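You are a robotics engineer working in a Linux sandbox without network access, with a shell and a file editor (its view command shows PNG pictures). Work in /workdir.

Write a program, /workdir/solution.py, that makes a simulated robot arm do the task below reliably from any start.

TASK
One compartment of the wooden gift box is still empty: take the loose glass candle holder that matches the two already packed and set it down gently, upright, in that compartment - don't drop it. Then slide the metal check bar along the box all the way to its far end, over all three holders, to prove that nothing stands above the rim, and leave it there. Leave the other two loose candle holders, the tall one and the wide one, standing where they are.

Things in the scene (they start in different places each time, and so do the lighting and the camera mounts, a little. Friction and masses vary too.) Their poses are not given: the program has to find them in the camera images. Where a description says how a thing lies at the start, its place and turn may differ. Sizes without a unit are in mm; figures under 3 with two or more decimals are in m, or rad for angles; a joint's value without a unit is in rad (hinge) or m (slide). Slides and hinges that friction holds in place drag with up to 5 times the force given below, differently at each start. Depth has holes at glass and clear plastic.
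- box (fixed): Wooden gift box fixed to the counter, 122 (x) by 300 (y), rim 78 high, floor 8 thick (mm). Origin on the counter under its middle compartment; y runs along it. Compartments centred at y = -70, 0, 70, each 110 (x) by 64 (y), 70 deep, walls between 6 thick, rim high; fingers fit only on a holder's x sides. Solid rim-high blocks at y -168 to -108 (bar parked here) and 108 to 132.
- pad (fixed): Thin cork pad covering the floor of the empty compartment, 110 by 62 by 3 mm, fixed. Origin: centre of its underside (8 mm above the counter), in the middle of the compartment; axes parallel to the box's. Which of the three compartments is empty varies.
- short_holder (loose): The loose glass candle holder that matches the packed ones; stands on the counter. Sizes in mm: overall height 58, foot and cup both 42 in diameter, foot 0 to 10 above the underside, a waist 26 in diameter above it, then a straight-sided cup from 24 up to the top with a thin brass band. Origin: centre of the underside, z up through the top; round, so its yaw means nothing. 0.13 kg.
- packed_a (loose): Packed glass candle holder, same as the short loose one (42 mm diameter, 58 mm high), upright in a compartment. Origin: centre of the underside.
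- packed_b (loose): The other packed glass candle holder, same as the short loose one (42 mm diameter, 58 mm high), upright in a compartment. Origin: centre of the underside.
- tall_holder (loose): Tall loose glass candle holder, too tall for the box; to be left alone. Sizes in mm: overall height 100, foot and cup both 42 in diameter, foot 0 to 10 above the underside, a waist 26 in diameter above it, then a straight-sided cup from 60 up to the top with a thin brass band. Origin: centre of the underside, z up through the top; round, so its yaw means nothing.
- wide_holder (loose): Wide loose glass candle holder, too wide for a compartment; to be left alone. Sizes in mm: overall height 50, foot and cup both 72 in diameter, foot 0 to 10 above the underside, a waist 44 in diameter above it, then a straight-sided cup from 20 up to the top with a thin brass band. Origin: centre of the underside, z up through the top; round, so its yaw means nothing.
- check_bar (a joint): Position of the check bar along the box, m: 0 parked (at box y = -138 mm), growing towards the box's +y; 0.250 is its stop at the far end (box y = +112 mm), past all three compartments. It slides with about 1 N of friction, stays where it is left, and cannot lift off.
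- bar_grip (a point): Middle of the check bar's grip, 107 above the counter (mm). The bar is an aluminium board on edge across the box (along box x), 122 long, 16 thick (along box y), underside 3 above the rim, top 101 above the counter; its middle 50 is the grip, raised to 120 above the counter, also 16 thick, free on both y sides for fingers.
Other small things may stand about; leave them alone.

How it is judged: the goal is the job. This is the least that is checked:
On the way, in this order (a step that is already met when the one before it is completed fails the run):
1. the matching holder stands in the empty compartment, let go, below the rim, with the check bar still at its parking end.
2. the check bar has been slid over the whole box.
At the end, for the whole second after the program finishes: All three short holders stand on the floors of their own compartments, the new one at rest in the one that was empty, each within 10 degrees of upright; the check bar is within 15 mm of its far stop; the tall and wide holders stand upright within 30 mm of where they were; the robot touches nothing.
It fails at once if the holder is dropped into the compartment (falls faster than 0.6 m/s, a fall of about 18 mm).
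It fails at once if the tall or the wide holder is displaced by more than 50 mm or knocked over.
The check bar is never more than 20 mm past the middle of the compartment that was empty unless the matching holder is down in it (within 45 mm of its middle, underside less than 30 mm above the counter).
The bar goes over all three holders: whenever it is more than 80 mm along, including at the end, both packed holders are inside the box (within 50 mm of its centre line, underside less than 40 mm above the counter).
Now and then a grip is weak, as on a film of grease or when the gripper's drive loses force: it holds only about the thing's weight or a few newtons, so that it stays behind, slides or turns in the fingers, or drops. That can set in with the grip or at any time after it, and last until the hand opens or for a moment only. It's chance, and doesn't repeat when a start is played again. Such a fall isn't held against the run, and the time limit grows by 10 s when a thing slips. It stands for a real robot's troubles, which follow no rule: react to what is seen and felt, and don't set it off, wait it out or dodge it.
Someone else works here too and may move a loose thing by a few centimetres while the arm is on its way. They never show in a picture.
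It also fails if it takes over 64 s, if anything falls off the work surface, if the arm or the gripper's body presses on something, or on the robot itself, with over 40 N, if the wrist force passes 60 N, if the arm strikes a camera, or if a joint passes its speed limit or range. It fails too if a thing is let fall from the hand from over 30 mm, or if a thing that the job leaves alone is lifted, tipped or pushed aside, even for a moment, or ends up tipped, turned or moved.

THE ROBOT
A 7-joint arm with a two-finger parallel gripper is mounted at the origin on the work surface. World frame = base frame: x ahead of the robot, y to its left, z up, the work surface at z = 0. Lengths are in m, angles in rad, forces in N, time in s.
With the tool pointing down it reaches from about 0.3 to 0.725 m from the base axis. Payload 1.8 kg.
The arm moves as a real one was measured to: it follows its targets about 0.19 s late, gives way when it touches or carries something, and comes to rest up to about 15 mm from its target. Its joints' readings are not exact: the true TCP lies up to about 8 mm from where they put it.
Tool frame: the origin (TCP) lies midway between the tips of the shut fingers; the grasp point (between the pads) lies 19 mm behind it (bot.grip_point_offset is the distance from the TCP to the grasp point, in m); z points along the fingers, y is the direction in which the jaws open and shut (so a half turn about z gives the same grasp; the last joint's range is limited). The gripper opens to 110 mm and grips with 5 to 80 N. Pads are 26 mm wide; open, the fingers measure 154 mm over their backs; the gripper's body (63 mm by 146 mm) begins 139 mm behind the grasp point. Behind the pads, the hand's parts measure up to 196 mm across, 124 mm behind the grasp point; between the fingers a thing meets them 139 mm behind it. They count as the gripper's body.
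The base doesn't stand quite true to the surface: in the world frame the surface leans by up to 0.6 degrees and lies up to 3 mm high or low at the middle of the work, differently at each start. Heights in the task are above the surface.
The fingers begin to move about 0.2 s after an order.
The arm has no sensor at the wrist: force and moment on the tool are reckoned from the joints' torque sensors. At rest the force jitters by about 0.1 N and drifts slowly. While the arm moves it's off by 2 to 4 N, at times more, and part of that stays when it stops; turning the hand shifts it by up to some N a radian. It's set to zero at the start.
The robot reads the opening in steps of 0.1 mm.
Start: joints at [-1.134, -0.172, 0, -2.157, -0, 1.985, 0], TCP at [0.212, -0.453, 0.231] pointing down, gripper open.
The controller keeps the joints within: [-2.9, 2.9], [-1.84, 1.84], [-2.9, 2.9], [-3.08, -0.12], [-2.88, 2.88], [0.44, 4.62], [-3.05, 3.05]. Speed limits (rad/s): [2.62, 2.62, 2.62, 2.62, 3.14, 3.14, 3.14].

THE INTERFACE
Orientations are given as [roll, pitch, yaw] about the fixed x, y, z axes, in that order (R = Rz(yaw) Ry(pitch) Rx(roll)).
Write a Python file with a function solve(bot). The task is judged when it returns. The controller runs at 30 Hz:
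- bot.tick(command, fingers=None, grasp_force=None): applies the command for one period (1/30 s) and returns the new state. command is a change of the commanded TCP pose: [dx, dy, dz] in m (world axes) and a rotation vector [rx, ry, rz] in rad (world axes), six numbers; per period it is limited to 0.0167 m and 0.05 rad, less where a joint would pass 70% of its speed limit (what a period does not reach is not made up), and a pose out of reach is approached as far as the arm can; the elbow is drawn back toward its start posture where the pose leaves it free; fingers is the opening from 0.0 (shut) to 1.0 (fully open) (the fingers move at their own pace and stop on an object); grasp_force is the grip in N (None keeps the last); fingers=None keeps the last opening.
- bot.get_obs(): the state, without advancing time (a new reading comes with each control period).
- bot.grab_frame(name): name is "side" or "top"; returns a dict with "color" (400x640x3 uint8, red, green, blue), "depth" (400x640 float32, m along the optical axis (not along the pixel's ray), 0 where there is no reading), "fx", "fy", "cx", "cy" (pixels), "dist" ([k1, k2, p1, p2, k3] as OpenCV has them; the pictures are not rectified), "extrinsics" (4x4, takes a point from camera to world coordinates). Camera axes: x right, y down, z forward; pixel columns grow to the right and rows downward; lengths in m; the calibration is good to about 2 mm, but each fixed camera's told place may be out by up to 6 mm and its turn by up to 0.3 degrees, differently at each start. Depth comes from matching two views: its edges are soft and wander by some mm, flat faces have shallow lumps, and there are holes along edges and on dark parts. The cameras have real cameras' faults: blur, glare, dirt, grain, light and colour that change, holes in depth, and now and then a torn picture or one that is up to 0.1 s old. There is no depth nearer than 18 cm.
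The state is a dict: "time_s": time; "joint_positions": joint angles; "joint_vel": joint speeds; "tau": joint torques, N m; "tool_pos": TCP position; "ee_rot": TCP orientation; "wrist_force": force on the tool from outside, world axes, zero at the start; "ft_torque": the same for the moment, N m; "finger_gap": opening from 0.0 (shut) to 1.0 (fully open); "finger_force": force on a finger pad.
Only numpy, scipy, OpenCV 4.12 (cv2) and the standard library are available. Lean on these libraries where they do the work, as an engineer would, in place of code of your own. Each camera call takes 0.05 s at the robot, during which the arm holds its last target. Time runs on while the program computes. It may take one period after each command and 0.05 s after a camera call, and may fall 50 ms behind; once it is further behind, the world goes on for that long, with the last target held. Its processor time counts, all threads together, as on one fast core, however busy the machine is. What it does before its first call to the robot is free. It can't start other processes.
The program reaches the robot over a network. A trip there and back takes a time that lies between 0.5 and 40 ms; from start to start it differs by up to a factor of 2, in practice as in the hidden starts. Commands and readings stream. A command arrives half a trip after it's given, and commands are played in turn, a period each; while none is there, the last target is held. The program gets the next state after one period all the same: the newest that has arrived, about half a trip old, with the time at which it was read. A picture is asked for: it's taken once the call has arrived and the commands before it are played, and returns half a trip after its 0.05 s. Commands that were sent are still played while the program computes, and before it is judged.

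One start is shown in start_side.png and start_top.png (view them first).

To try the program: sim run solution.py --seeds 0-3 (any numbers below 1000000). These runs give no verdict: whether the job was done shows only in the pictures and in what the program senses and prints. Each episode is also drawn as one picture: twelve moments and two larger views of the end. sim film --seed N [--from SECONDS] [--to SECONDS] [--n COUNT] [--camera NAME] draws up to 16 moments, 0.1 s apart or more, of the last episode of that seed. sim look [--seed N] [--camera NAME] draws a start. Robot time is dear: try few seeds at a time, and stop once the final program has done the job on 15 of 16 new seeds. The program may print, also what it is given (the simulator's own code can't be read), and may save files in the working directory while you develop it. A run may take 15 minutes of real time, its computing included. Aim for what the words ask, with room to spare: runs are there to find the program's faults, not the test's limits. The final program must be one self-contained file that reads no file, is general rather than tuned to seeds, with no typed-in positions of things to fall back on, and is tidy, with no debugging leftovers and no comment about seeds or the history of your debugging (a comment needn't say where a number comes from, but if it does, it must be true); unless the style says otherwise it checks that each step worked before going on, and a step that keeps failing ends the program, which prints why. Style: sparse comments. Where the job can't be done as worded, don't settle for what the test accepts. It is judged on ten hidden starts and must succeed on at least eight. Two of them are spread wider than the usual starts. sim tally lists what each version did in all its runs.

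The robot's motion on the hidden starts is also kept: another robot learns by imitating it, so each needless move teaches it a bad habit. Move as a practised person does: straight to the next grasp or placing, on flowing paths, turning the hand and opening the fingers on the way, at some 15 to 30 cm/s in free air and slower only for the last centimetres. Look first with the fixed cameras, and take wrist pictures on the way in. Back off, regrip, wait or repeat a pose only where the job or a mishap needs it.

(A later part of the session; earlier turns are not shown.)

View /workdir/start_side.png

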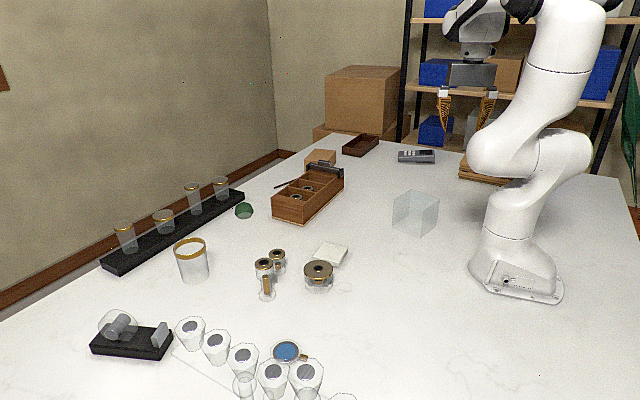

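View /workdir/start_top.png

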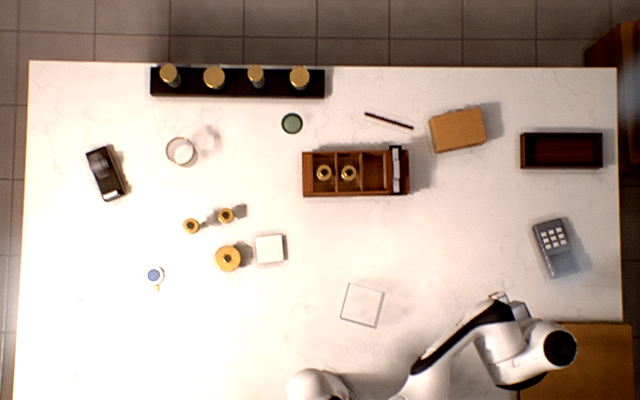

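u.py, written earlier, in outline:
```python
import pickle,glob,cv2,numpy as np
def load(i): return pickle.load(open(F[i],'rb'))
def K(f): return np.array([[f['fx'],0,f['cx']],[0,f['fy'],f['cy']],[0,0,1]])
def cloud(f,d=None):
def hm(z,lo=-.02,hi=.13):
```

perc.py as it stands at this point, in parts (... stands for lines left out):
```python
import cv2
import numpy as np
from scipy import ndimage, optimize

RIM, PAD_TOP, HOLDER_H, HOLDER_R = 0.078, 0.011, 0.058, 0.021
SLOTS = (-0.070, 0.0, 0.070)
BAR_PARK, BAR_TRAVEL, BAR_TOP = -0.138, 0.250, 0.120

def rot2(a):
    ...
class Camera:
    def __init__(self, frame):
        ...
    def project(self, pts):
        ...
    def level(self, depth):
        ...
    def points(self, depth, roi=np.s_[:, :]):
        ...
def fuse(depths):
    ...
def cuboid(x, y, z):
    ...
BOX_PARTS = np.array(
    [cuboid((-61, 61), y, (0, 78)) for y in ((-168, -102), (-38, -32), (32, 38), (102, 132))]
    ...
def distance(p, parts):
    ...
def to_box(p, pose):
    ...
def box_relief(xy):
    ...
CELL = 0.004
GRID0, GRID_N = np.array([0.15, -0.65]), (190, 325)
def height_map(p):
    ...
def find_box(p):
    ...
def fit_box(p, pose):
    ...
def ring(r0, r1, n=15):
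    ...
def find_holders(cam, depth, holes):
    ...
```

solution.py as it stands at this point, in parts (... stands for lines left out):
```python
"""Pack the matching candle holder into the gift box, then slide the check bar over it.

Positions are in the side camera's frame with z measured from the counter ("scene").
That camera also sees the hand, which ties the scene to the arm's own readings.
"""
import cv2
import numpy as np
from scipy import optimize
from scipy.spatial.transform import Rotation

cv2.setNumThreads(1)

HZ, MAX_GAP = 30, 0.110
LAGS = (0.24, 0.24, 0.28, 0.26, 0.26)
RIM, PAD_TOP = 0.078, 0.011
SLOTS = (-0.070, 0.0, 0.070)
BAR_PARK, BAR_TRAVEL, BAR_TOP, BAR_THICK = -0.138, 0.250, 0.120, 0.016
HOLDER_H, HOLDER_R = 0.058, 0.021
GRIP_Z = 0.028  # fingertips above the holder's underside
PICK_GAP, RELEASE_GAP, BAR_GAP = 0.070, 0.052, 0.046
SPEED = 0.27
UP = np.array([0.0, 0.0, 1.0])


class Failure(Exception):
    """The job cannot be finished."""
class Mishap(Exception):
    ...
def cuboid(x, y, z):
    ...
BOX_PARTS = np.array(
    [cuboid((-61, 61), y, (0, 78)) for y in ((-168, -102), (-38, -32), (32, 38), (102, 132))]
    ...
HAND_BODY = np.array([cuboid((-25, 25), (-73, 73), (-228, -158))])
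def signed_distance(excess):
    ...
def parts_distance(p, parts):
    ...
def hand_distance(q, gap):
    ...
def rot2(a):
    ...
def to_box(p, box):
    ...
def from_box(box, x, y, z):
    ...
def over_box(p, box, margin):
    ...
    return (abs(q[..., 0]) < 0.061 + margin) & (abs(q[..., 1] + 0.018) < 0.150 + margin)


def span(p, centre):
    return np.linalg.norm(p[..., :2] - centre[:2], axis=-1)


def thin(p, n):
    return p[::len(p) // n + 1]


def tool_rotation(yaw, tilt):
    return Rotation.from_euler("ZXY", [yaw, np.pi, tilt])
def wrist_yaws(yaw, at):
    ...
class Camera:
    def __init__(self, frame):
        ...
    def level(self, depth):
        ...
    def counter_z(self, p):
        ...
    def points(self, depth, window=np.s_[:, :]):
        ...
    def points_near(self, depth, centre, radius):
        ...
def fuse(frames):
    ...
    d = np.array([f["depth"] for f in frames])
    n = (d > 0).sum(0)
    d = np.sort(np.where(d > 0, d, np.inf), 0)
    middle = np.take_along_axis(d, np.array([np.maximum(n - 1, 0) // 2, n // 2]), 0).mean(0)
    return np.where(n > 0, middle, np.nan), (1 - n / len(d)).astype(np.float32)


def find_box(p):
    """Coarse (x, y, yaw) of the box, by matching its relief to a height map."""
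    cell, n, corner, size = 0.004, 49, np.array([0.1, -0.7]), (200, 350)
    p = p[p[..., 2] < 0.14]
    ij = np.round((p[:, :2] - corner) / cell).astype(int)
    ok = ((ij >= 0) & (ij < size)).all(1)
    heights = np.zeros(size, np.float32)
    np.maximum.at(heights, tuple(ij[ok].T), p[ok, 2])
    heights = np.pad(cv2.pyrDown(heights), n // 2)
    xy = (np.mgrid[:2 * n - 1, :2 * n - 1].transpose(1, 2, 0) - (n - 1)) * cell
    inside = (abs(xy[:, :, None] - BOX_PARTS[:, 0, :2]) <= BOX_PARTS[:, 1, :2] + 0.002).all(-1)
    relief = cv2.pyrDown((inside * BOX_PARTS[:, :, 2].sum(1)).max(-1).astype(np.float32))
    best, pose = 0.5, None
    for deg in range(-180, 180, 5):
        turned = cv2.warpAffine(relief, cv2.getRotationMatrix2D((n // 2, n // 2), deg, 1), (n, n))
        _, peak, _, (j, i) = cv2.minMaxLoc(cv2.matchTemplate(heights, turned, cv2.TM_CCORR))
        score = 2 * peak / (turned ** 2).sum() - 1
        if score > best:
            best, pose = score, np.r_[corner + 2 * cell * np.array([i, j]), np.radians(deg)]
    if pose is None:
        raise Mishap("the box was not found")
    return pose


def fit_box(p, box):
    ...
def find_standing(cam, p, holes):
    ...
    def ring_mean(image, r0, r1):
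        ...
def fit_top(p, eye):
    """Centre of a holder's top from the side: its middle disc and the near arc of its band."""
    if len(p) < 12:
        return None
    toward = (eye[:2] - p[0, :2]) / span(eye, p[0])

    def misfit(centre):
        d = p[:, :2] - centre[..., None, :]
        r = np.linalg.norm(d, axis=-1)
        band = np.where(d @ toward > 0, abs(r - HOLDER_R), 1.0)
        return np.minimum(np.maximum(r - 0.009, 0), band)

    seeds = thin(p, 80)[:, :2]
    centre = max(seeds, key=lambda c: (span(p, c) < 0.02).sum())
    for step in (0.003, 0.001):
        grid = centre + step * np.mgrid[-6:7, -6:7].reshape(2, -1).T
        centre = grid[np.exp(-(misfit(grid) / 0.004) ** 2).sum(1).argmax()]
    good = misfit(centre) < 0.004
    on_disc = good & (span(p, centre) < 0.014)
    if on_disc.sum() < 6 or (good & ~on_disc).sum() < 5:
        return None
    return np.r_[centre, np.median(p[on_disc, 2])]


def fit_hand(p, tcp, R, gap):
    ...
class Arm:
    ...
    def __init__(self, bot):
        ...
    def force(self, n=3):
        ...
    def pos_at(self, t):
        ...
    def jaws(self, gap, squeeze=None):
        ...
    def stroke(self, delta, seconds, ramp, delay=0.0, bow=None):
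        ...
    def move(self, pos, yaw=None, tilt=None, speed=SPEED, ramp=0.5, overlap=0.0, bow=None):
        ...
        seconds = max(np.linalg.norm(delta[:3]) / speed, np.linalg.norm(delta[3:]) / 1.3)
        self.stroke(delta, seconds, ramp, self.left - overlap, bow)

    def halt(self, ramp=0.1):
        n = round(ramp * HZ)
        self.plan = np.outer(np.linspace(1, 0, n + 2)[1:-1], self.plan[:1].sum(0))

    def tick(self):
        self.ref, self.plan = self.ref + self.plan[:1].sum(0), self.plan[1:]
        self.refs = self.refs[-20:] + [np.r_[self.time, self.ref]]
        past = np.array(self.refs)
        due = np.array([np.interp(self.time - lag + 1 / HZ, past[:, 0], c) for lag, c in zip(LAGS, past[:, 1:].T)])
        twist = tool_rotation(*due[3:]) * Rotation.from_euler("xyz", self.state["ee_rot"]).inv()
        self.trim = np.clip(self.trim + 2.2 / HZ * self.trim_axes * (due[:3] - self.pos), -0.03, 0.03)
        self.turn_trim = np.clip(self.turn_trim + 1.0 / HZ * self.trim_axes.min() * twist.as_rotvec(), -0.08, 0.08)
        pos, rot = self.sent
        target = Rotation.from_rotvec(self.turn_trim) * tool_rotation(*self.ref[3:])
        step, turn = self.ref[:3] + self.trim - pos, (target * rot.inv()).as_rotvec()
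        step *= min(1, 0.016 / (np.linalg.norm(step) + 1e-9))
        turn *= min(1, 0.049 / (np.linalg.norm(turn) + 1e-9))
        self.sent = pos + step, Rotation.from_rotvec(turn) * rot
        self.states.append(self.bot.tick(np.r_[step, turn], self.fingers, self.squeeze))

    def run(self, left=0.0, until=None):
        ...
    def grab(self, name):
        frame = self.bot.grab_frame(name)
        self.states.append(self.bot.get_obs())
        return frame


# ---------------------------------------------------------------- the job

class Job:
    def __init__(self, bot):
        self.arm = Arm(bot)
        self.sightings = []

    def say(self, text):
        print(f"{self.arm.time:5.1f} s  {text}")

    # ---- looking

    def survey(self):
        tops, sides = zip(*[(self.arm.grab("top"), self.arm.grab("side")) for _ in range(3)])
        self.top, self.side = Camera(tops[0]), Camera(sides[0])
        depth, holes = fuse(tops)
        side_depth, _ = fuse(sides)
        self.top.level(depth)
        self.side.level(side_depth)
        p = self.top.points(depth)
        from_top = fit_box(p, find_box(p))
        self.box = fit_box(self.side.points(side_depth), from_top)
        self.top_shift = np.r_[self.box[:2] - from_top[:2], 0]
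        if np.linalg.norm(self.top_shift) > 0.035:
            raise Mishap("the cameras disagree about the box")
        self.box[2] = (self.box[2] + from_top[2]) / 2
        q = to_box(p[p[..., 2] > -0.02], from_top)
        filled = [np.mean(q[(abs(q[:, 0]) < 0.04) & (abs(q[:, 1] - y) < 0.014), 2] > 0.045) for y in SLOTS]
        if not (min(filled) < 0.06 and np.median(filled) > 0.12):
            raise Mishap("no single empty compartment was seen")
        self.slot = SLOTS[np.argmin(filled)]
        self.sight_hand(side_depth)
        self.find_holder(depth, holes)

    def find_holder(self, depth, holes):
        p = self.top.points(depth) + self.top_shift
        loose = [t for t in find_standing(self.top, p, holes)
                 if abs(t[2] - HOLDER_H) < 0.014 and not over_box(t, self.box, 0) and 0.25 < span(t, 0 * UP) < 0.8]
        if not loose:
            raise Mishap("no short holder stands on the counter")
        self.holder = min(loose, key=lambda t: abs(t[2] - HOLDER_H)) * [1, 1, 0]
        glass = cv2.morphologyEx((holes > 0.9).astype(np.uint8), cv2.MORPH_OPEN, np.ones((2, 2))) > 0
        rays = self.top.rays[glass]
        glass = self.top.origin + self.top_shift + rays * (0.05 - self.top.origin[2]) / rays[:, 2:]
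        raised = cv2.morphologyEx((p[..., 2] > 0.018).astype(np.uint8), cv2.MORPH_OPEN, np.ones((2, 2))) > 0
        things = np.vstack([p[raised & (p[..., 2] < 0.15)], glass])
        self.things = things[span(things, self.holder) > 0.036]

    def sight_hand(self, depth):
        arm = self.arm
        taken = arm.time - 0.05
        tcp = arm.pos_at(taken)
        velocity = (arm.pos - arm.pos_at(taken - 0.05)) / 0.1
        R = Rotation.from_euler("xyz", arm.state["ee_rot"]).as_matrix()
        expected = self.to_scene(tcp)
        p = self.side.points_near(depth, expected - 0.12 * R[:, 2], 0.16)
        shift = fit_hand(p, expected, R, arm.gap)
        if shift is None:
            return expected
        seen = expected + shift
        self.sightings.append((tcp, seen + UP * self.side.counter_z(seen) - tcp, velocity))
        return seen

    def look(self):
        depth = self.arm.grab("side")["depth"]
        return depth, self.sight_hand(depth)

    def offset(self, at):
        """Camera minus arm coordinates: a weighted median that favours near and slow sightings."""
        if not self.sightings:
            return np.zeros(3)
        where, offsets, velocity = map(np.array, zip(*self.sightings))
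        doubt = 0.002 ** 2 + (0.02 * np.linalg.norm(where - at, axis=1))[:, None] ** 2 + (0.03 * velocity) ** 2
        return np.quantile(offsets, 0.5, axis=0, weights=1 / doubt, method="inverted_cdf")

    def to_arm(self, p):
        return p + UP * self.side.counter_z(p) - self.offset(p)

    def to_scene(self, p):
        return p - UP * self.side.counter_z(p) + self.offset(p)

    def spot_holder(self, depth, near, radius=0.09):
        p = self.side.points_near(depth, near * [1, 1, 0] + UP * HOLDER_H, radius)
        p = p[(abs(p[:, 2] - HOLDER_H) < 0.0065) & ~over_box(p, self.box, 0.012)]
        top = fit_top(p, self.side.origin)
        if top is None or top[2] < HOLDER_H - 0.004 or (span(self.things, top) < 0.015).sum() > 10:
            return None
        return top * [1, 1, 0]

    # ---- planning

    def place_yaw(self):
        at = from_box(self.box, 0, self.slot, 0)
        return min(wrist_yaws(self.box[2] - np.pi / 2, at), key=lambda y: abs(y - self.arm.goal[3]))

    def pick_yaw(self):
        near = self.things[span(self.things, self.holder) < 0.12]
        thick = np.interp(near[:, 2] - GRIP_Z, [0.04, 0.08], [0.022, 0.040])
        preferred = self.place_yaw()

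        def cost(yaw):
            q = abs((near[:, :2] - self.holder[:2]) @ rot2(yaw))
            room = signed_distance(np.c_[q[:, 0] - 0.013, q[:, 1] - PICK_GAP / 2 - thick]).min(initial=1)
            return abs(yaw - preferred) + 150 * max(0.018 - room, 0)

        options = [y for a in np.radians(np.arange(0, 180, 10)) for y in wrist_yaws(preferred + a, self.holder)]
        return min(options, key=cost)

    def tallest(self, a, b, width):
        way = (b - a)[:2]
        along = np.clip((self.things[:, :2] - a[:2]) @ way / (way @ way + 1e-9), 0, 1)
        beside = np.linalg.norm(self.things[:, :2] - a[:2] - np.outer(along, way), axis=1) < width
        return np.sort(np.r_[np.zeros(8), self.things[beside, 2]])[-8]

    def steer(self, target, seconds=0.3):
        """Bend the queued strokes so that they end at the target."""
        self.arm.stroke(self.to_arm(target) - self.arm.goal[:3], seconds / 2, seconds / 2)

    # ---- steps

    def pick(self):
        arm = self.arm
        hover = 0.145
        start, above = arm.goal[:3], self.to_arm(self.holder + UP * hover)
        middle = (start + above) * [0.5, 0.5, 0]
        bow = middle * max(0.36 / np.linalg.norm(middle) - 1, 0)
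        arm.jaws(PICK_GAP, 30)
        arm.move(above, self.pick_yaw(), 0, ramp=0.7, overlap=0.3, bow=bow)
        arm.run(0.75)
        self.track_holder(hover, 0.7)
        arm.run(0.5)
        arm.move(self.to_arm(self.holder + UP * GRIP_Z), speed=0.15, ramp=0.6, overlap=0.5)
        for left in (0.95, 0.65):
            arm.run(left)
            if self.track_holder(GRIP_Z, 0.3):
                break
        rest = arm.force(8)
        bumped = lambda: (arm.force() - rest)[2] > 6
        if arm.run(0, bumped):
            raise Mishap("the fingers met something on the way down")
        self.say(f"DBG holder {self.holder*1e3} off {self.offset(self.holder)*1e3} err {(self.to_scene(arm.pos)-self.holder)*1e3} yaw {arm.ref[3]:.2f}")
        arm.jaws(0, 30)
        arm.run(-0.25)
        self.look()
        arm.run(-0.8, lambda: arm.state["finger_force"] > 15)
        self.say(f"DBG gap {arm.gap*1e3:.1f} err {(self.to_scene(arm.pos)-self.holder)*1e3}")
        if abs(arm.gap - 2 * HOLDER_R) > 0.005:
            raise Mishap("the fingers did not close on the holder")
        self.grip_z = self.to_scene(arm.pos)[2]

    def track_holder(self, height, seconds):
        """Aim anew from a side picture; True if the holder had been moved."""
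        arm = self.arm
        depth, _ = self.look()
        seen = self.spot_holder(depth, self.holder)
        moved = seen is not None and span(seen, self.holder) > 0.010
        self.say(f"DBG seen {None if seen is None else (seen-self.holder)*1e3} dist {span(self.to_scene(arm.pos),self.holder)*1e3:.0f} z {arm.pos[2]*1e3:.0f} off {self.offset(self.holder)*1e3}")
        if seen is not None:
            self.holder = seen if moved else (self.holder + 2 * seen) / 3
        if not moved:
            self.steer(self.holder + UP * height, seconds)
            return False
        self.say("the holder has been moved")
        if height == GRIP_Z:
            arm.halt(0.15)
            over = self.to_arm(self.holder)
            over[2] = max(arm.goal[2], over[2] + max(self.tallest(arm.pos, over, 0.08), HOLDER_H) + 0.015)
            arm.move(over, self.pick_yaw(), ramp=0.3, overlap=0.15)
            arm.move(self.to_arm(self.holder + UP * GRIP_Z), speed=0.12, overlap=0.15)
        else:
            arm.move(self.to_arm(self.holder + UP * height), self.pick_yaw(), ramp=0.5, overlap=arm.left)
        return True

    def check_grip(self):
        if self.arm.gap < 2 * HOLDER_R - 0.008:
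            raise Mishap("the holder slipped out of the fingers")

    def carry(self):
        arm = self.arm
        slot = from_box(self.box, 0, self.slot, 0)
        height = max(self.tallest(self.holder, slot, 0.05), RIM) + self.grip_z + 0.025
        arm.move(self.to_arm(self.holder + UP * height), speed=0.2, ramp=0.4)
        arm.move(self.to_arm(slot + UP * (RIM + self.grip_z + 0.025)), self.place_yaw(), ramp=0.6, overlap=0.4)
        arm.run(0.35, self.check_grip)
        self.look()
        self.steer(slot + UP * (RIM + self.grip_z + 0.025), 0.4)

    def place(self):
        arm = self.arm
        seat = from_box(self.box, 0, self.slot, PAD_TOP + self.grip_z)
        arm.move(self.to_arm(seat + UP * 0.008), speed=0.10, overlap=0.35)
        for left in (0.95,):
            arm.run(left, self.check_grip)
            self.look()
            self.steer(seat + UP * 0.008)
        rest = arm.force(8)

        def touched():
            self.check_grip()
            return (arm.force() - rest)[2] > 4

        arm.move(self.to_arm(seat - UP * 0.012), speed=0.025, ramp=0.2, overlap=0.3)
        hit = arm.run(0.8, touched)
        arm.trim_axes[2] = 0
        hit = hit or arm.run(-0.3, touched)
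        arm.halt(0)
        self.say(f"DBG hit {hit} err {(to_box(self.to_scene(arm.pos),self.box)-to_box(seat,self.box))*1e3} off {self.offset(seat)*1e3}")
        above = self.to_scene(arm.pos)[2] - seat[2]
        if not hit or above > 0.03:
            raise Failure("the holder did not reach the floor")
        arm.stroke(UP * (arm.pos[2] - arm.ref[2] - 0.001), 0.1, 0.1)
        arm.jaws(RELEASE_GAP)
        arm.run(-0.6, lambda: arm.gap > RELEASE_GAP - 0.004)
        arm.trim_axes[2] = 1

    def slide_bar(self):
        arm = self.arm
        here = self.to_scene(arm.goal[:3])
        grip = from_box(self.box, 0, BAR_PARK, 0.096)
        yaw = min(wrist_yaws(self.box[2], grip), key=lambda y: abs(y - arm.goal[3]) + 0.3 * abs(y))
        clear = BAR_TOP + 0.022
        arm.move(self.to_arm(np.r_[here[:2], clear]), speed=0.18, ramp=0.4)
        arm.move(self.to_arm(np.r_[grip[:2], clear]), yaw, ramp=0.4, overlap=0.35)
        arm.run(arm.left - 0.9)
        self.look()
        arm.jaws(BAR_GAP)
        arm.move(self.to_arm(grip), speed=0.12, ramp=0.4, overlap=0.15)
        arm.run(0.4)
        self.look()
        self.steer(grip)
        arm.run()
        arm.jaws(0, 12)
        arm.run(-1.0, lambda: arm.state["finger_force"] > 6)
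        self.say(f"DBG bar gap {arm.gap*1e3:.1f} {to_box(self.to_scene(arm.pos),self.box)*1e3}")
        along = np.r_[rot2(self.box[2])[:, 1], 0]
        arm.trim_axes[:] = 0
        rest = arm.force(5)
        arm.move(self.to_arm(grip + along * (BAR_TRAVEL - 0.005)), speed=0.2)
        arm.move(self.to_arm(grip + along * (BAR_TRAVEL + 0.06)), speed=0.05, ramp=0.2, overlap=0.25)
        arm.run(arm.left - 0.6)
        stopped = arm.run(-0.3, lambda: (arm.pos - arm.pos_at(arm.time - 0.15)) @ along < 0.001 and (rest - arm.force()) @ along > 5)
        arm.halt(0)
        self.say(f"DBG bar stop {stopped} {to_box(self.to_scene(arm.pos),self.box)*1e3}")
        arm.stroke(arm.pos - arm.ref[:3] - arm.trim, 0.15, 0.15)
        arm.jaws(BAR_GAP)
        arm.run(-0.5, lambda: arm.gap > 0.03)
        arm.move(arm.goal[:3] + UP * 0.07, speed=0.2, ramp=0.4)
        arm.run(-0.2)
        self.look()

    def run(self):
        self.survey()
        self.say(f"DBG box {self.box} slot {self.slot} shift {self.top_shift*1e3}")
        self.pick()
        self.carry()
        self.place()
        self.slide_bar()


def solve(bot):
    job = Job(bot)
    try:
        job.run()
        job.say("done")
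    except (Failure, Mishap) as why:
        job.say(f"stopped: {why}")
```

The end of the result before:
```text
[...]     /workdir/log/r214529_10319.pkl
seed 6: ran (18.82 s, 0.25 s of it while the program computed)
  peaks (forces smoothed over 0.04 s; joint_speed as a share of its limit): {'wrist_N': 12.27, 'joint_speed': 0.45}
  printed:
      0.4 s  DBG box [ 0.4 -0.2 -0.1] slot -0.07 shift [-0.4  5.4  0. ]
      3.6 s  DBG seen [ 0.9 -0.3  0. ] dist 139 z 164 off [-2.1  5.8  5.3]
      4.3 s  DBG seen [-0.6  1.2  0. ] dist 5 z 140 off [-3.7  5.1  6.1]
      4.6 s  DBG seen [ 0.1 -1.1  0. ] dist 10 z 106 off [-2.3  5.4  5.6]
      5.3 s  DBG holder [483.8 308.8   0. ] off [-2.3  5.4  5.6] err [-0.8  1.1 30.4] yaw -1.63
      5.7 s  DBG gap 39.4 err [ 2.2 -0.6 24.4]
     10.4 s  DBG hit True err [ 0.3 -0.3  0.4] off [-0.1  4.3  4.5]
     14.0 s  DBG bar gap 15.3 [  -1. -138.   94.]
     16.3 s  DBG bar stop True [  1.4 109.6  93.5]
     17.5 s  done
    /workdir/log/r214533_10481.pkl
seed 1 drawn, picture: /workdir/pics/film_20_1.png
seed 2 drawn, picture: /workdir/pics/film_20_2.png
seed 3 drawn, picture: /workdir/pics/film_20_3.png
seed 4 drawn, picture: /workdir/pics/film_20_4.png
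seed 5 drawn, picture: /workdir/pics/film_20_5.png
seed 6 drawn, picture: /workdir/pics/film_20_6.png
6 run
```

```bash
cd /workdir; cat > v.py <<'E'
from u import *
import solution as S
from scipy.spatial.transform import Rotation as Ro
rows=[]
def scat(q,ax,ctr,sc=2500):
    im=np.zeros((260,260,3),np.uint8); cv2.line(im,(130,0),(130,260),(70,)*3); cv2.line(im,(0,130),(260,130),(70,)*3)
    for x,cc in zip(q,hm(q[:,2:]-ctr[2],-.04,.03)[:,0] if len(q) else []):
        cv2.circle(im,(int(130+(x-ctr)[ax[0]]*sc),int(130-(x-ctr)[ax[1]]*sc)),1,cc.tolist(),-1)
    return im
for fn in sorted(glob.glob('log/r2145*')):
    D=pickle.load(open(fn,'rb')); Fs=[(f,o) for n,f,o in D['F'] if n=='side']; cam=S.Camera(Fs[0][0]); cam.level(S.fuse([f for f,o in Fs[:3]])[0])
    box=D['box']; row=[]
    f,o=Fs[-4]; c=S.from_box(box,0,D['slot'],.15); q=S.to_box(cam.points_near(f['depth'],c,.07),box); q=q[q[:,2]>.09]
    l=(c-cam.origin)@cam.R; u,v,_=(cam.K@l/l[2]).astype(int)
    row+=[cv2.resize(f['color'][v-26:v+26,u-26:u+26,::-1],(260,260),interpolation=0),cv2.resize(hm(cloud(f)[v-26:v+26,u-26:u+26,2],.05,.2),(260,260),interpolation=0)]
    ctr=np.array([0,D['slot'],.161]); row+=[scat(q[q[:,2]<.175],(0,1),ctr),scat(q[abs(q[:,0])<.014],(1,2),ctr)]
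    for f,o in (Fs[0],Fs[-2]):
        q=S.to_box(cam.points_near(f['depth'],S.from_box(box,0,D['slot'],.07),.06),box); row+=[scat(q[abs(q[:,0])<.02],(1,2),np.array([0,D['slot'],.069]))]
    f,o=Fs[-1]; q=S.to_box(cam.points_near(f['depth'],S.from_box(box,0,.112,.1),.06),box); row+=[scat(q[abs(q[:,0])<.05],(1,2),np.array([0,.12,.1]))]
    rows.append(np.hstack(row))
cv2.imwrite('m.png',np.vstack(rows))
E
python3 v.py
```

View /workdir/m.png

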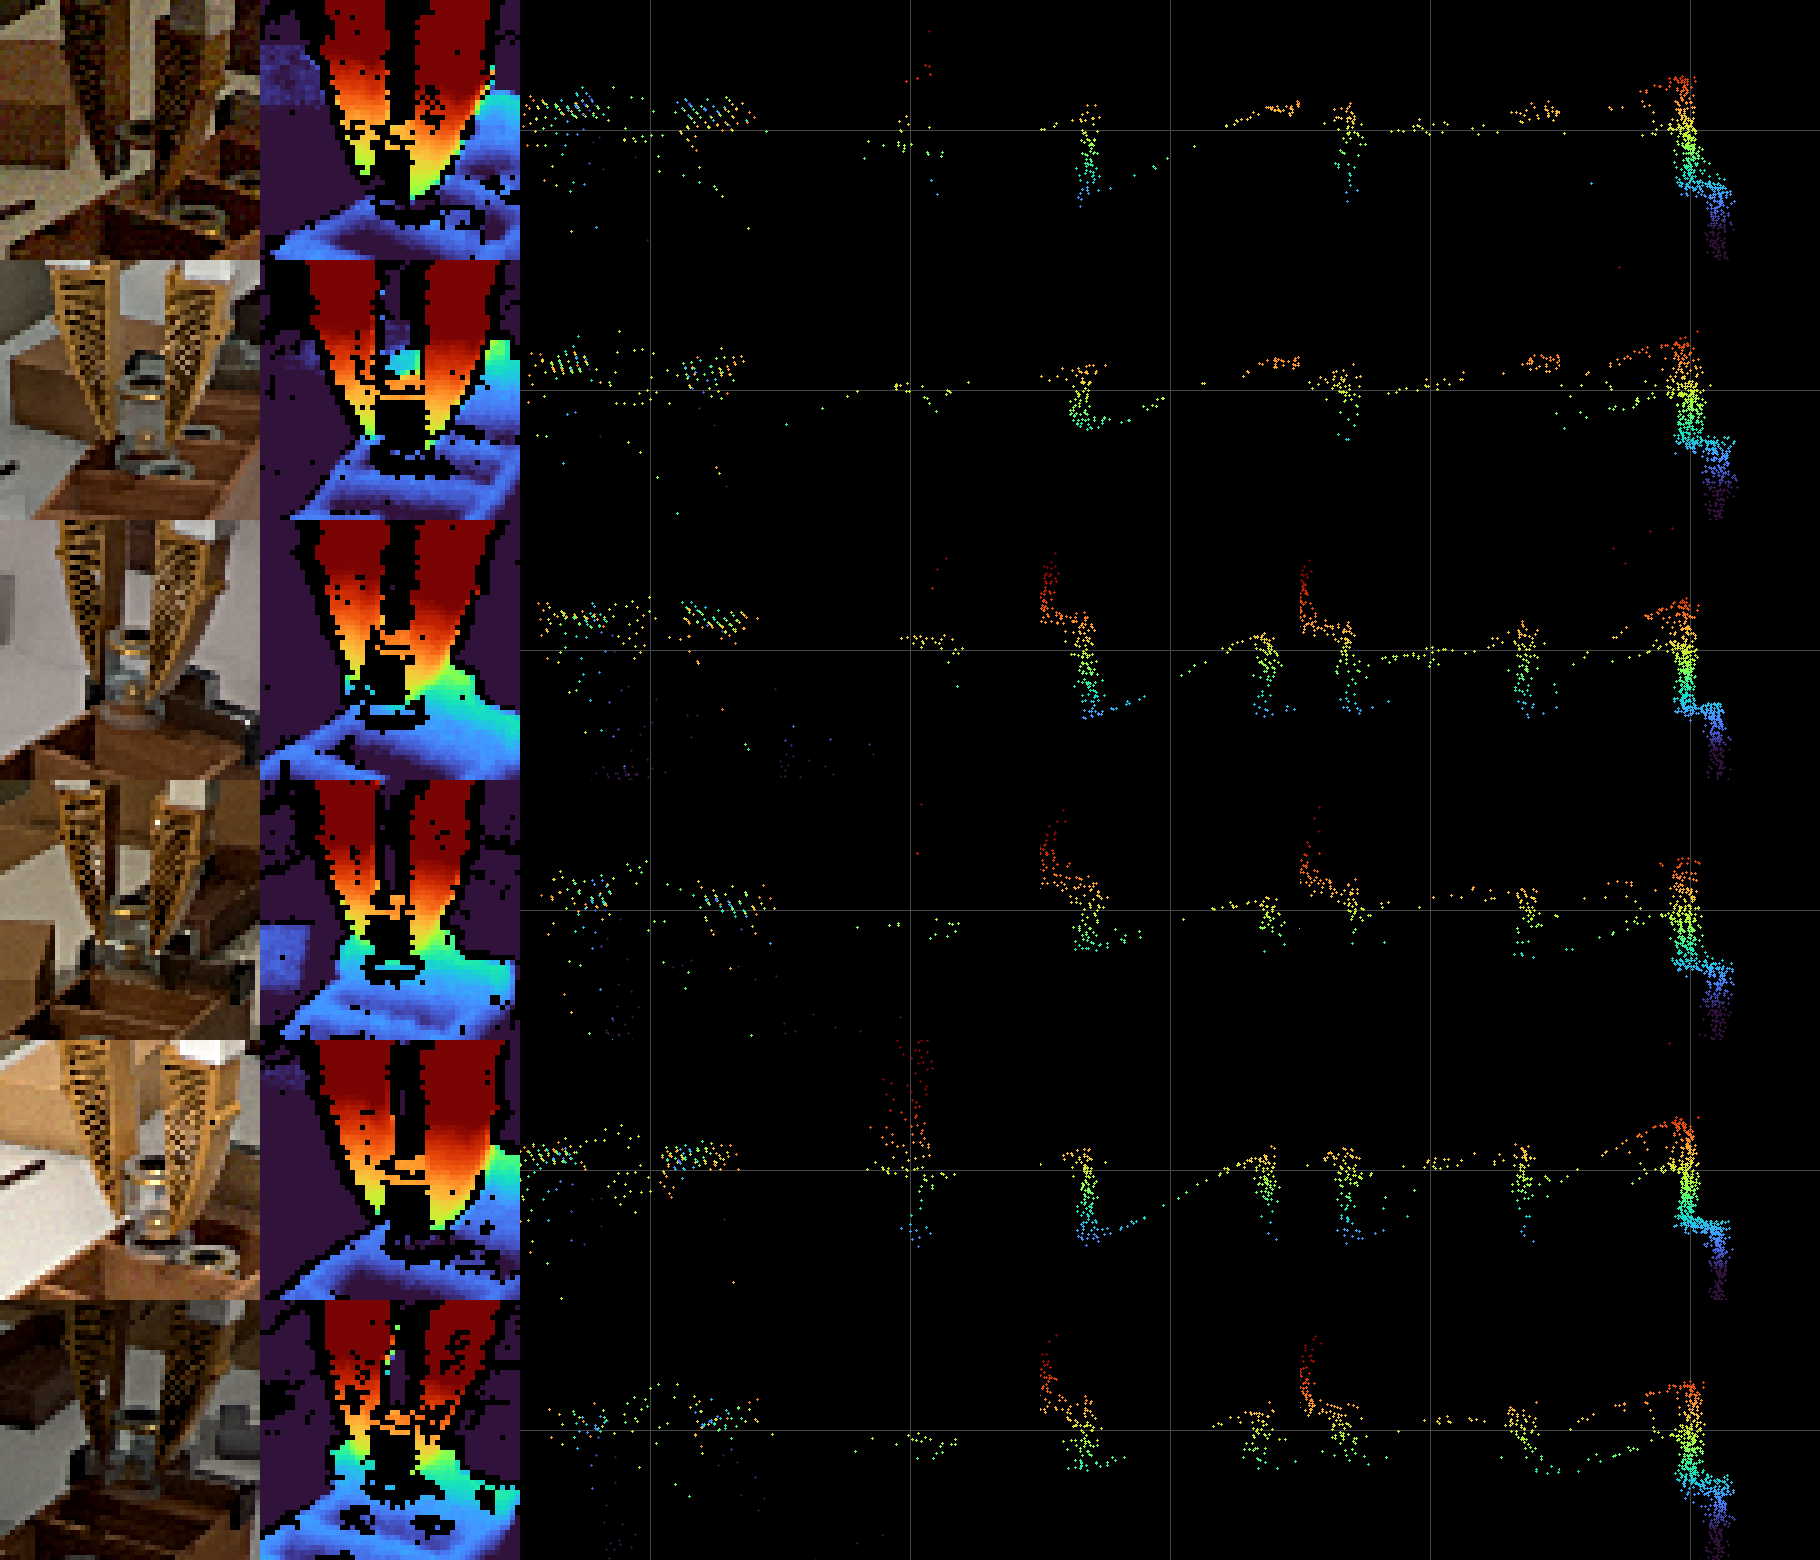

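```bash
cd /workdir; python3 - <<'E'
s=open('solution.py').read()
def rep(a,b):
    global s
    assert s.count(a)==1,a
    s=s.replace(a,b)
rep("PICK_GAP, RELEASE_GAP, BAR_GAP = 0.070, 0.052, 0.046","PICK_GAP, RELEASE_GAP = 0.070, 0.056\nHOVER, GLASS_H, BAR_GRIP_Z = 0.145, 0.100, 0.097")
rep("if on_disc.sum() < 6 or (good & ~on_disc).sum() < 5:","if on_disc.sum() < 6 or good.sum() < 12:")
rep("""    def tick(self):""","""    def relax(self, press=0.0):
        \"\"\"Stop, and take back what was commanded beyond where the hand is.\"\"\"
        self.halt(0)
        self.ref[:3] += self.trim
        self.trim[:] = 0
        self.stroke(self.pos - self.ref[:3] - UP * press, 0.1, 0.1)

    def tick(self):""")
s=s[:s.index("class Job:")]+'''class Job:
    def __init__(self, bot):
        self.arm = Arm(bot)
        self.home = self.arm.pos
        self.sightings = []

    def say(self, text):
        print(f"{self.arm.time:5.1f} s  {text}")

    # ---- looking

    def survey(self):
        tops, sides = zip(*[(self.arm.grab("top"), self.arm.grab("side")) for _ in range(3)])
        self.top, self.side = Camera(tops[0]), Camera(sides[0])
        depth, holes = fuse(tops)
        side_depth, _ = fuse(sides)
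        self.top.level(depth)
        self.side.level(side_depth)
        p = self.top.points(depth)
        from_top = fit_box(p, find_box(p))
        self.box = fit_box(self.side.points(side_depth), from_top)
        self.top_shift = np.r_[self.box[:2] - from_top[:2], 0]
        if np.linalg.norm(self.top_shift) > 0.035:
            raise Mishap("the cameras disagree about the box")
        self.box[2] = (self.box[2] + from_top[2]) / 2
        q = to_box(p[p[..., 2] > -0.02], from_top)
        filled = [np.mean(q[(abs(q[:, 0]) < 0.04) & (abs(q[:, 1] - y) < 0.014), 2] > 0.045) for y in SLOTS]
        if not (min(filled) < 0.06 and np.median(filled) > 0.10):
            raise Mishap("no single empty compartment was seen")
        self.slot = from_box(self.box, 0, SLOTS[np.argmin(filled)], 0)
        self.sight_hand(side_depth)
        if not self.find_holder(depth, holes):
            raise Mishap("no short holder stands on the counter")

    def find_holder(self, depth, holes):
        p = self.top.points(depth) + self.top_shift
        loose = [t for t in find_standing(self.top, p, holes)
                 if abs(t[2] - HOLDER_H) < 0.014 and not over_box(t, self.box, 0) and within_reach(t)]
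        if loose:
            self.holder = min(loose, key=lambda t: abs(t[2] - HOLDER_H)) * [1, 1, 0]
            self.map_things(p, holes)
        return bool(loose)

    def map_things(self, p, holes):
        """Points on everything but the holder; glass gives no depth, so it counts as tall."""
        rays = self.top.rays[despeckle(holes > 0.9)]
        glass = self.top.origin + self.top_shift + rays * (0.03 - self.top.origin[2]) / rays[:, 2:]
        glass[:, 2] = GLASS_H
        solid = p[despeckle(p[..., 2] > 0.018) & (p[..., 2] < 0.15)]
        things = np.vstack([solid, glass[~over_box(glass, self.box, 0.01)]])
        self.things = things[span(things, self.holder) > 0.036]

    def sight_hand(self, depth):
        arm = self.arm
        taken = arm.time - 0.05
        tcp = arm.pos_at(taken)
        velocity = (arm.pos - arm.pos_at(taken - 0.05)) / 0.1
        R = Rotation.from_euler("xyz", arm.state["ee_rot"]).as_matrix()
        expected = self.to_scene(tcp)
        shift = fit_hand(self.side.points_near(depth, expected - 0.12 * R[:, 2], 0.16), expected, R, arm.gap)
        if shift is not None:
            self.sightings.append((tcp, self.offset(tcp) + shift, velocity))

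    def look(self):
        depth = self.arm.grab("side")["depth"]
        self.sight_hand(depth)
        return depth

    def offset(self, at):
        """Camera minus arm coordinates: a weighted median that favours near and slow sightings."""
        if not self.sightings:
            return np.zeros(3)
        where, offsets, velocity = map(np.array, zip(*self.sightings))
        doubt = 0.002 ** 2 + (0.02 * np.linalg.norm(where - at, axis=1))[:, None] ** 2 + (0.03 * velocity) ** 2
        return np.quantile(offsets, 0.5, axis=0, weights=1 / doubt, method="inverted_cdf")

    def to_arm(self, p):
        return p + UP * self.side.counter_z(p) - self.offset(p)

    def to_scene(self, p):
        return p - UP * self.side.counter_z(p) + self.offset(p)

    @property
    def tip(self):
        return self.to_scene(self.arm.pos)

    def spot_holder(self, depth):
        p = self.side.points_near(depth, self.holder + UP * HOLDER_H, 0.09)
        p = p[(abs(p[:, 2] - HOLDER_H) < 0.0065) & ~over_box(p, self.box, 0.012)]
        top = fit_top(p, self.side.origin)
        if top is None or top[2] < HOLDER_H - 0.004 or (span(self.things, top) < 0.015).sum() > 10:
            return None
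        return top * [1, 1, 0]

    def looks_packed(self, depth):
        """Whether the side picture shows a holder's top below the rim; None if it cannot tell."""
        p = self.side.points_near(depth, self.slot + UP * RIM, 0.05)
        x, y, z = to_box(p, np.r_[self.slot[:2], self.box[2]]).T
        z = z[(abs(x) < 0.016) & (y > -0.018) & (y < 0.008) & (z < 0.105)]
        return abs(np.median(z) - PAD_TOP - HOLDER_H) < 0.008 if len(z) >= 6 else None

    def spot_bar(self, depth):
        q = to_box(self.side.points_near(depth, from_box(self.box, 0, -0.018, 0.1), 0.18), self.box)
        y = q[(abs(q[:, 0]) < 0.05) & (q[:, 2] > 0.088) & (q[:, 2] < 0.116), 1]
        if len(y) < 25:
            return None
        return np.median(y) - np.sign(to_box(self.side.origin, self.box)[1]) * BAR_THICK / 2

    # ---- planning

    def place_yaw(self):
        return min(wrist_yaws(self.box[2] - np.pi / 2, self.slot), key=lambda y: abs(y - self.arm.goal[3]))

    def pick_yaw(self):
        near = self.things[span(self.things, self.holder) < 0.12]
        thick = np.interp(near[:, 2] - GRIP_Z, [0.04, 0.08], [0.022, 0.040])
        preferred = self.place_yaw()

        def cost(yaw):
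            q = abs((near[:, :2] - self.holder[:2]) @ rot2(yaw))
            room = signed_distance(np.c_[q[:, 0] - 0.013, q[:, 1] - PICK_GAP / 2 - thick]).min(initial=1)
            return abs(yaw - preferred) + 150 * max(0.015 - room, 0)

        options = [y for a in np.radians(np.arange(0, 180, 10)) for y in wrist_yaws(preferred + a, self.holder)]
        return min(options, key=cost)

    def tallest(self, a, b, width):
        way = (b - a)[:2]
        along = np.clip((self.things[:, :2] - a[:2]) @ way / (way @ way + 1e-9), 0, 1)
        beside = np.linalg.norm(self.things[:, :2] - a[:2] - np.outer(along, way), axis=1) < width
        return np.sort(np.r_[np.zeros(8), self.things[beside, 2]])[-8]

    def travel(self, target, yaw=None, tilt=None, **how):
        """A free-air move, bowed outward if the straight line passes too near the base."""
        target = self.to_arm(target)
        middle = (self.arm.goal[:3] + target) * [0.5, 0.5, 0]
        self.arm.move(target, yaw, tilt, bow=middle * max(0.35 / np.linalg.norm(middle) - 1, 0), **how)

    def rise(self, height, speed=0.2):
        here = self.to_scene(self.arm.goal[:3])
        self.arm.move(self.arm.goal[:3] + UP * max(height - here[2], 0), speed=speed, ramp=0.4)

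    def steer(self, target, seconds=0.3):
        """Bend the queued strokes so that they end at the target."""
        self.arm.stroke(self.to_arm(target) - self.arm.goal[:3], seconds / 2, seconds / 2)

    # ---- the holder

    def pick(self):
        arm = self.arm
        arm.jaws(PICK_GAP)
        self.travel(self.holder + UP * HOVER, self.pick_yaw(), 0, ramp=0.7, overlap=0.3)
        arm.run(0.55)
        if self.holder_moved():
            arm.move(self.to_arm(self.holder + UP * HOVER), self.pick_yaw(), overlap=arm.left)
        else:
            self.steer(self.holder + UP * HOVER, 0.5)
        arm.move(self.to_arm(self.holder + UP * GRIP_Z), speed=0.15, ramp=0.6, overlap=0.55)
        for left in (0.95, 0.65):
            arm.run(left)
            if self.holder_moved():
                arm.halt(0.15)
                over = self.to_arm(self.holder + UP * (max(self.tallest(self.tip, self.holder, 0.08), HOLDER_H) + 0.015))
                arm.move(np.r_[over[:2], max(over[2], arm.goal[2])], self.pick_yaw(), ramp=0.3, overlap=0.15)
                arm.move(self.to_arm(self.holder + UP * GRIP_Z), speed=0.13, overlap=0.25)
                break
            self.steer(self.holder + UP * GRIP_Z)
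        self.reach_down()
        self.say(f"DBG holder {self.holder*1e3} off {self.offset(self.holder)*1e3} err {(self.tip-self.holder)*1e3} yaw {arm.ref[3]:.2f}")
        self.grip(2 * HOLDER_R - 0.002, 30)
        self.grip_z = self.tip[2]

    def holder_moved(self):
        seen = self.spot_holder(self.look())
        self.say(f"DBG seen {None if seen is None else (seen-self.holder)*1e3} dist {span(self.tip,self.holder)*1e3:.0f} z {self.tip[2]*1e3:.0f} off {self.offset(self.holder)*1e3}")
        if seen is None:
            return False
        moved = span(seen, self.holder) > 0.010
        self.holder = seen if moved else (self.holder + 2 * seen) / 3
        if moved:
            self.say("the holder has been moved")
        return moved

    def reach_down(self):
        arm = self.arm
        rest = arm.force(10)
        if arm.run(0, lambda: (arm.force() - rest)[2] > 7):
            arm.relax()
            raise Mishap("the fingers met something on the way down")

    def grip(self, width, force):
        arm = self.arm
        arm.jaws(0, force)
        arm.run(-0.2)
        self.look()
        firm = arm.run(-0.7, lambda: arm.state["finger_force"] > 0.7 * force)
        self.say(f"DBG gap {arm.gap*1e3:.1f} ff {arm.state['finger_force']:.1f}")
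        if abs(arm.gap - width) > 0.005:
            raise Mishap("the fingers did not close on it")
        if not firm:
            raise Mishap("the grip is weak")

    def check_grip(self):
        if self.arm.gap < 2 * HOLDER_R - 0.008:
            self.arm.halt(0.15)
            raise Mishap("the holder slipped out of the fingers")

    def carry(self):
        arm = self.arm
        height = max(self.tallest(self.holder, self.slot, 0.05), RIM) + self.grip_z + 0.028
        self.rise(height)
        self.travel(self.slot + UP * height, self.place_yaw(), ramp=0.6, overlap=0.55)
        arm.run(0.35, self.check_grip)
        self.look()
        self.steer(self.slot + UP * height, 0.4)

    def set_down(self, seat, overlap):
        """Lower the held holder until it is felt to stand; returns how far above the seat that was."""
        arm = self.arm
        arm.move(self.to_arm(seat + UP * 0.010), speed=0.11, overlap=overlap)
        arm.run(min(0.9, arm.left), self.check_grip)
        self.look()
        self.steer(seat + UP * 0.010)
        rest = arm.force(12)

        def touched():
            self.check_grip()
            return (arm.force() - rest)[2] > 4.5

        arm.move(self.to_arm(seat - UP * 0.022), speed=0.035, ramp=0.2, overlap=0.25)
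        felt = arm.run(0.8, touched)
        arm.trim_axes[2] = 0
        felt = felt or arm.run(-0.3, touched)
        arm.halt(0)
        arm.stroke(UP * (arm.pos[2] - arm.ref[2] - 0.001), 0.1, 0.1)
        self.say(f"DBG felt {felt} err {(self.tip-seat)*1e3} off {self.offset(seat)*1e3}")
        return self.tip[2] - seat[2] if felt else np.inf

    def let_go(self, gap):
        arm, held = self.arm, self.arm.gap
        arm.jaws(gap)
        if not arm.run(-0.8, lambda: arm.gap > held + 0.005):
            raise Failure("the fingers do not open")
        arm.trim_axes[:] = 1

    def place(self):
        seat = self.slot + UP * (PAD_TOP + self.grip_z)
        for _ in range(3):
            # A holder that has slid in the fingers touches down early by up to their overlap.
            if self.set_down(seat, 0.4) < HOLDER_H - self.grip_z + 0.004:
                return self.let_go(RELEASE_GAP)
            self.say("the holder did not reach the floor")
            self.arm.trim_axes[:] = 1
            self.rise(HOVER)
            self.arm.run(-0.2, self.check_grip)
            self.look()
            self.steer(self.slot + UP * HOVER)
        raise Failure("the holder does not go into its compartment")

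    def confirm_packed(self):
        self.rise(BAR_TOP + 0.022, 0.18)
        self.arm.run(0.5)
        self.head_for_bar(BAR_PARK)
        self.arm.run(self.arm.left - 0.75)
        for _ in range(3):
            packed = self.looks_packed(self.look())
            self.say(f"DBG packed {packed}")
            if packed is None or packed:
                return
        self.arm.halt(0.3)
        raise Mishap("the holder is not seen standing in its compartment")

    def recover(self):
        """Find the holder again after a mishap; True if it stands in its compartment."""
        arm = self.arm
        lost_at = self.tip
        arm.trim_axes[:] = 1
        if arm.gap < RELEASE_GAP - 0.005:
            arm.jaws(RELEASE_GAP if over_box(lost_at, self.box, 0) else PICK_GAP)
            arm.run(-0.5, lambda: arm.gap > RELEASE_GAP - 0.005)
        self.rise(HOVER)
        if span(lost_at, self.holder) < 0.08:
            arm.run(0.1)
            for _ in range(3):
                seen = self.spot_holder(self.look())
                if seen is not None:
                    self.holder = seen
                    return False
        bearing = np.arctan2(lost_at[1], lost_at[0]) - 0.8
        for aside in (np.r_[0.42 * rot2(bearing)[:, 0], 0.2], self.home):
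            self.travel(aside, np.arctan2(aside[1], aside[0]) - 1.2, 0, overlap=0.4)
            arm.run(-0.1)
            depth, holes = fuse([arm.grab("top") for _ in range(4)])
            self.look()
            p = self.top.points(depth) + self.top_shift
            for top in find_standing(self.top, p, holes):
                x, y, z = to_box(top, np.r_[self.slot[:2], self.box[2]])
                if abs(x) < 0.04 and abs(y) < 0.02 and abs(z - PAD_TOP - HOLDER_H) < 0.01:
                    return True
            if self.find_holder(depth, holes):
                return False
        raise Failure("the holder is not found standing on the counter")

    def pack(self):
        for _ in range(4):
            try:
                self.pick()
                self.carry()
                self.place()
                return self.confirm_packed()
            except Mishap as why:
                self.say(why)
                if self.recover():
                    return self.head_for_bar(BAR_PARK)
        raise Failure("the holder could not be packed in four tries")

    # ---- the bar

    def head_for_bar(self, y):
        above = from_box(self.box, 0, y, BAR_TOP + 0.022)
        yaw = min(wrist_yaws(self.box[2], above), key=lambda a: abs(a - self.arm.goal[3]) + 0.3 * abs(a))
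        self.arm.jaws(RELEASE_GAP)
        self.travel(above, yaw, ramp=0.4, overlap=0.5)

    def slide_bar(self, y):
        arm = self.arm
        grip = from_box(self.box, 0, y, BAR_GRIP_Z)
        arm.move(self.to_arm(grip), speed=0.12, ramp=0.4, overlap=0.3)
        arm.run(0.5)
        self.look()
        self.steer(grip)
        self.reach_down()
        self.grip(BAR_THICK, 12)
        along = np.r_[rot2(self.box[2])[:, 1], 0]
        end = from_box(self.box, 0, BAR_PARK + BAR_TRAVEL, self.tip[2])
        rest = arm.force(3)

        def stopped():
            drag = (rest - arm.force()) @ along
            stalled = (arm.pos - arm.pos_at(arm.time - 0.12)) @ along < 0.001
            return drag > 22 or stalled and drag > 4 and (end - self.tip) @ along < 0.010

        arm.trim_axes[:] = 0
        arm.move(self.to_arm(end), speed=0.2)
        arm.move(self.to_arm(end + 0.05 * along), speed=0.05, ramp=0.2, overlap=0.3)
        felt = arm.run(-0.3, stopped)
        self.say(f"DBG bar stop {felt} {to_box(self.tip,self.box)*1e3}")
        arm.relax()

    def check_box(self):
        arm, y = self.arm, BAR_PARK
        for _ in range(3):
            try:
                self.slide_bar(y)
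            except Mishap as why:
                self.say(why)
            if arm.gap < RELEASE_GAP - 0.01:
                self.let_go(RELEASE_GAP)
            self.rise(BAR_TOP + 0.04)
            arm.run(-0.15)
            y = next((s for s in (self.spot_bar(self.look()) for _ in range(5)) if s is not None), None)
            if y is None:
                raise Failure("the check bar is not seen")
            self.say(f"DBG bar seen {y*1e3:.1f}")
            if y > BAR_PARK + BAR_TRAVEL - 0.008:
                return
            self.say("the check bar is short of its stop")
            self.head_for_bar(y)
        raise Failure("the check bar does not go to its stop")

    def run(self):
        for tries_left in reversed(range(5)):
            try:
                self.survey()
                break
            except Mishap as why:
                if not tries_left:
                    raise Failure(why)
        self.say(f"DBG box {self.box*[1e3,1e3,57.3]} slot {to_box(self.slot,self.box)[1]:.2f} shift {self.top_shift*1e3}")
        self.pack()
        self.check_box()


def solve(bot):
    job = Job(bot)
    try:
        job.run()
        job.say("done: holder packed, check bar at its far stop")
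    except Failure as why:
        job.say(f"gave up: {why}")
'''
rep('''def thin(p, n):''','''def within_reach(p):
    return 0.27 < np.hypot(*p[:2]) < 0.78


def thin(p, n):''')
rep('''def find_box(p):''','''def despeckle(mask):
    return ndimage.binary_opening(mask, np.ones((2, 2)))


def find_box(p):''')
rep("from scipy import optimize","from scipy import ndimage, optimize")
open('solution.py','w').write(s)
E
cat > drop.txt <<'E'

_cg=Job.check_grip
def _check(self):
    if not getattr(self,'dropped',0):
        if span(self.tip,self.holder)>DROP_AT and self.tip[2]>0.04:
            self.dropped=self.arm.time; self.arm.jaws(0.05)
    elif self.dropped>0 and self.arm.gap>0.044:
        self.dropped=-1; self.arm.jaws(0,30)
    _cg(self)
Job.check_grip=_check
DROP_AT=0.03
E
cat solution.py wrap.txt drop.txt > devdrop.py; sim run devdrop.py --seeds 6-8
```

```text
seed 6: ran (12.9 s, 0.4 s of it while the program computed)
  peaks (forces smoothed over 0.04 s; joint_speed as a share of its limit): {'wrist_N': 3.02, 'joint_speed': 0.33}
  printed:
      0.4 s  DBG box [ 443.7 -195.8   -3.4] slot -0.07 shift [-0.4  5.4  0. ]
      3.8 s  DBG seen [-0.3  0.3  0. ] dist 89 z 159 off [-2.6  5.3  4.8]
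      4.3 s  DBG seen [ 2.  -0.2  0. ] dist 2 z 141 off [-3.3  5.1  6. ]
      4.6 s  DBG seen [-0.5  0.3  0. ] dist 9 z 106 off [-2.6  5.4  5.1]
      5.3 s  DBG holder [484.4 309.2   0. ] off [-2.6  5.4  5.1] err [-0.8  1.6 30.5] yaw -1.63
      5.6 s  DBG gap 39.4 ff 30.0
      7.2 s  the holder slipped out of the fingers
     11.5 s  stopped: the holder is not found standing on the counter
    /workdir/log/r214771_14701.pkl
seed 7: ran (12.02 s, 0.51 s of it while the program computed)
  peaks (forces smoothed over 0.04 s; joint_speed as a share of its limit): {'wrist_N': 2.96, 'joint_speed': 0.37}
  printed:
      0.4 s  DBG box [ 490.5 -166.9   -6.3] slot -0.07 shift [-8.9  7.5  0. ]
      3.3 s  DBG seen [4.6 0.7 0. ] dist 88 z 159 off [-0.3  7.6  2.9]
      3.7 s  DBG seen [2.4 0.4 0. ] dist 6 z 142 off [-0.5  7.9  1.7]
      4.1 s  DBG seen [-0.6 -0.3  0. ] dist 9 z 109 off [-0.8  7.9  2.3]
      4.7 s  DBG holder [477.4 139.7   0. ] off [-0.8  7.9  2.3] err [-0.7  2.3 29.3] yaw -2.20
      5.1 s  DBG gap 39.4 ff 33.4
      6.6 s  the holder slipped out of the fingers
     10.6 s  stopped: the holder is not found standing on the counter
    /workdir/log/r214770_14703.pkl
seed 8: ran (13.22 s, 0.47 s of it while the program computed)
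  peaks (forces smoothed over 0.04 s; joint_speed as a share of its limit): {'wrist_N': 2.64, 'joint_speed': 0.31}; upsets: ['short_holder was moved 16 mm at 3.8 s']
  printed:
      0.4 s  DBG box [ 538.1 -185.8    6.5] slot -0.07 shift [-2.1 -0.3  0. ]
      3.9 s  DBG seen [ 8.9 13.2  0. ] dist 80 z 155 off [-3.2 -3.2  3.8]
      3.9 s  the holder has been moved
      4.5 s  DBG seen [ 1.4 -0.6  0. ] dist 2 z 134 off [-4.3 -3.5  4. ]
      4.8 s  DBG seen [-1.1  1.5  0. ] dist 2 z 109 off [-4.  -3.8  3.8]
      5.5 s  DBG holder [597.8 261.6   0. ] off [-4.  -3.8  3.8] err [ 0.4 -0.1 29.5] yaw -2.16
      5.8 s  DBG gap 39.4 ff 30.0
      7.4 s  the holder slipped out of the fingers
     11.8 s  stopped: the holder is not found standing on the counter
    /workdir/log/r214772_14704.pkl
seed 6 drawn, picture: /workdir/pics/film_23_6.png
seed 7 drawn, picture: /workdir/pics/film_23_7.png
seed 8 drawn, picture: /workdir/pics/film_23_8.png
3 run
```

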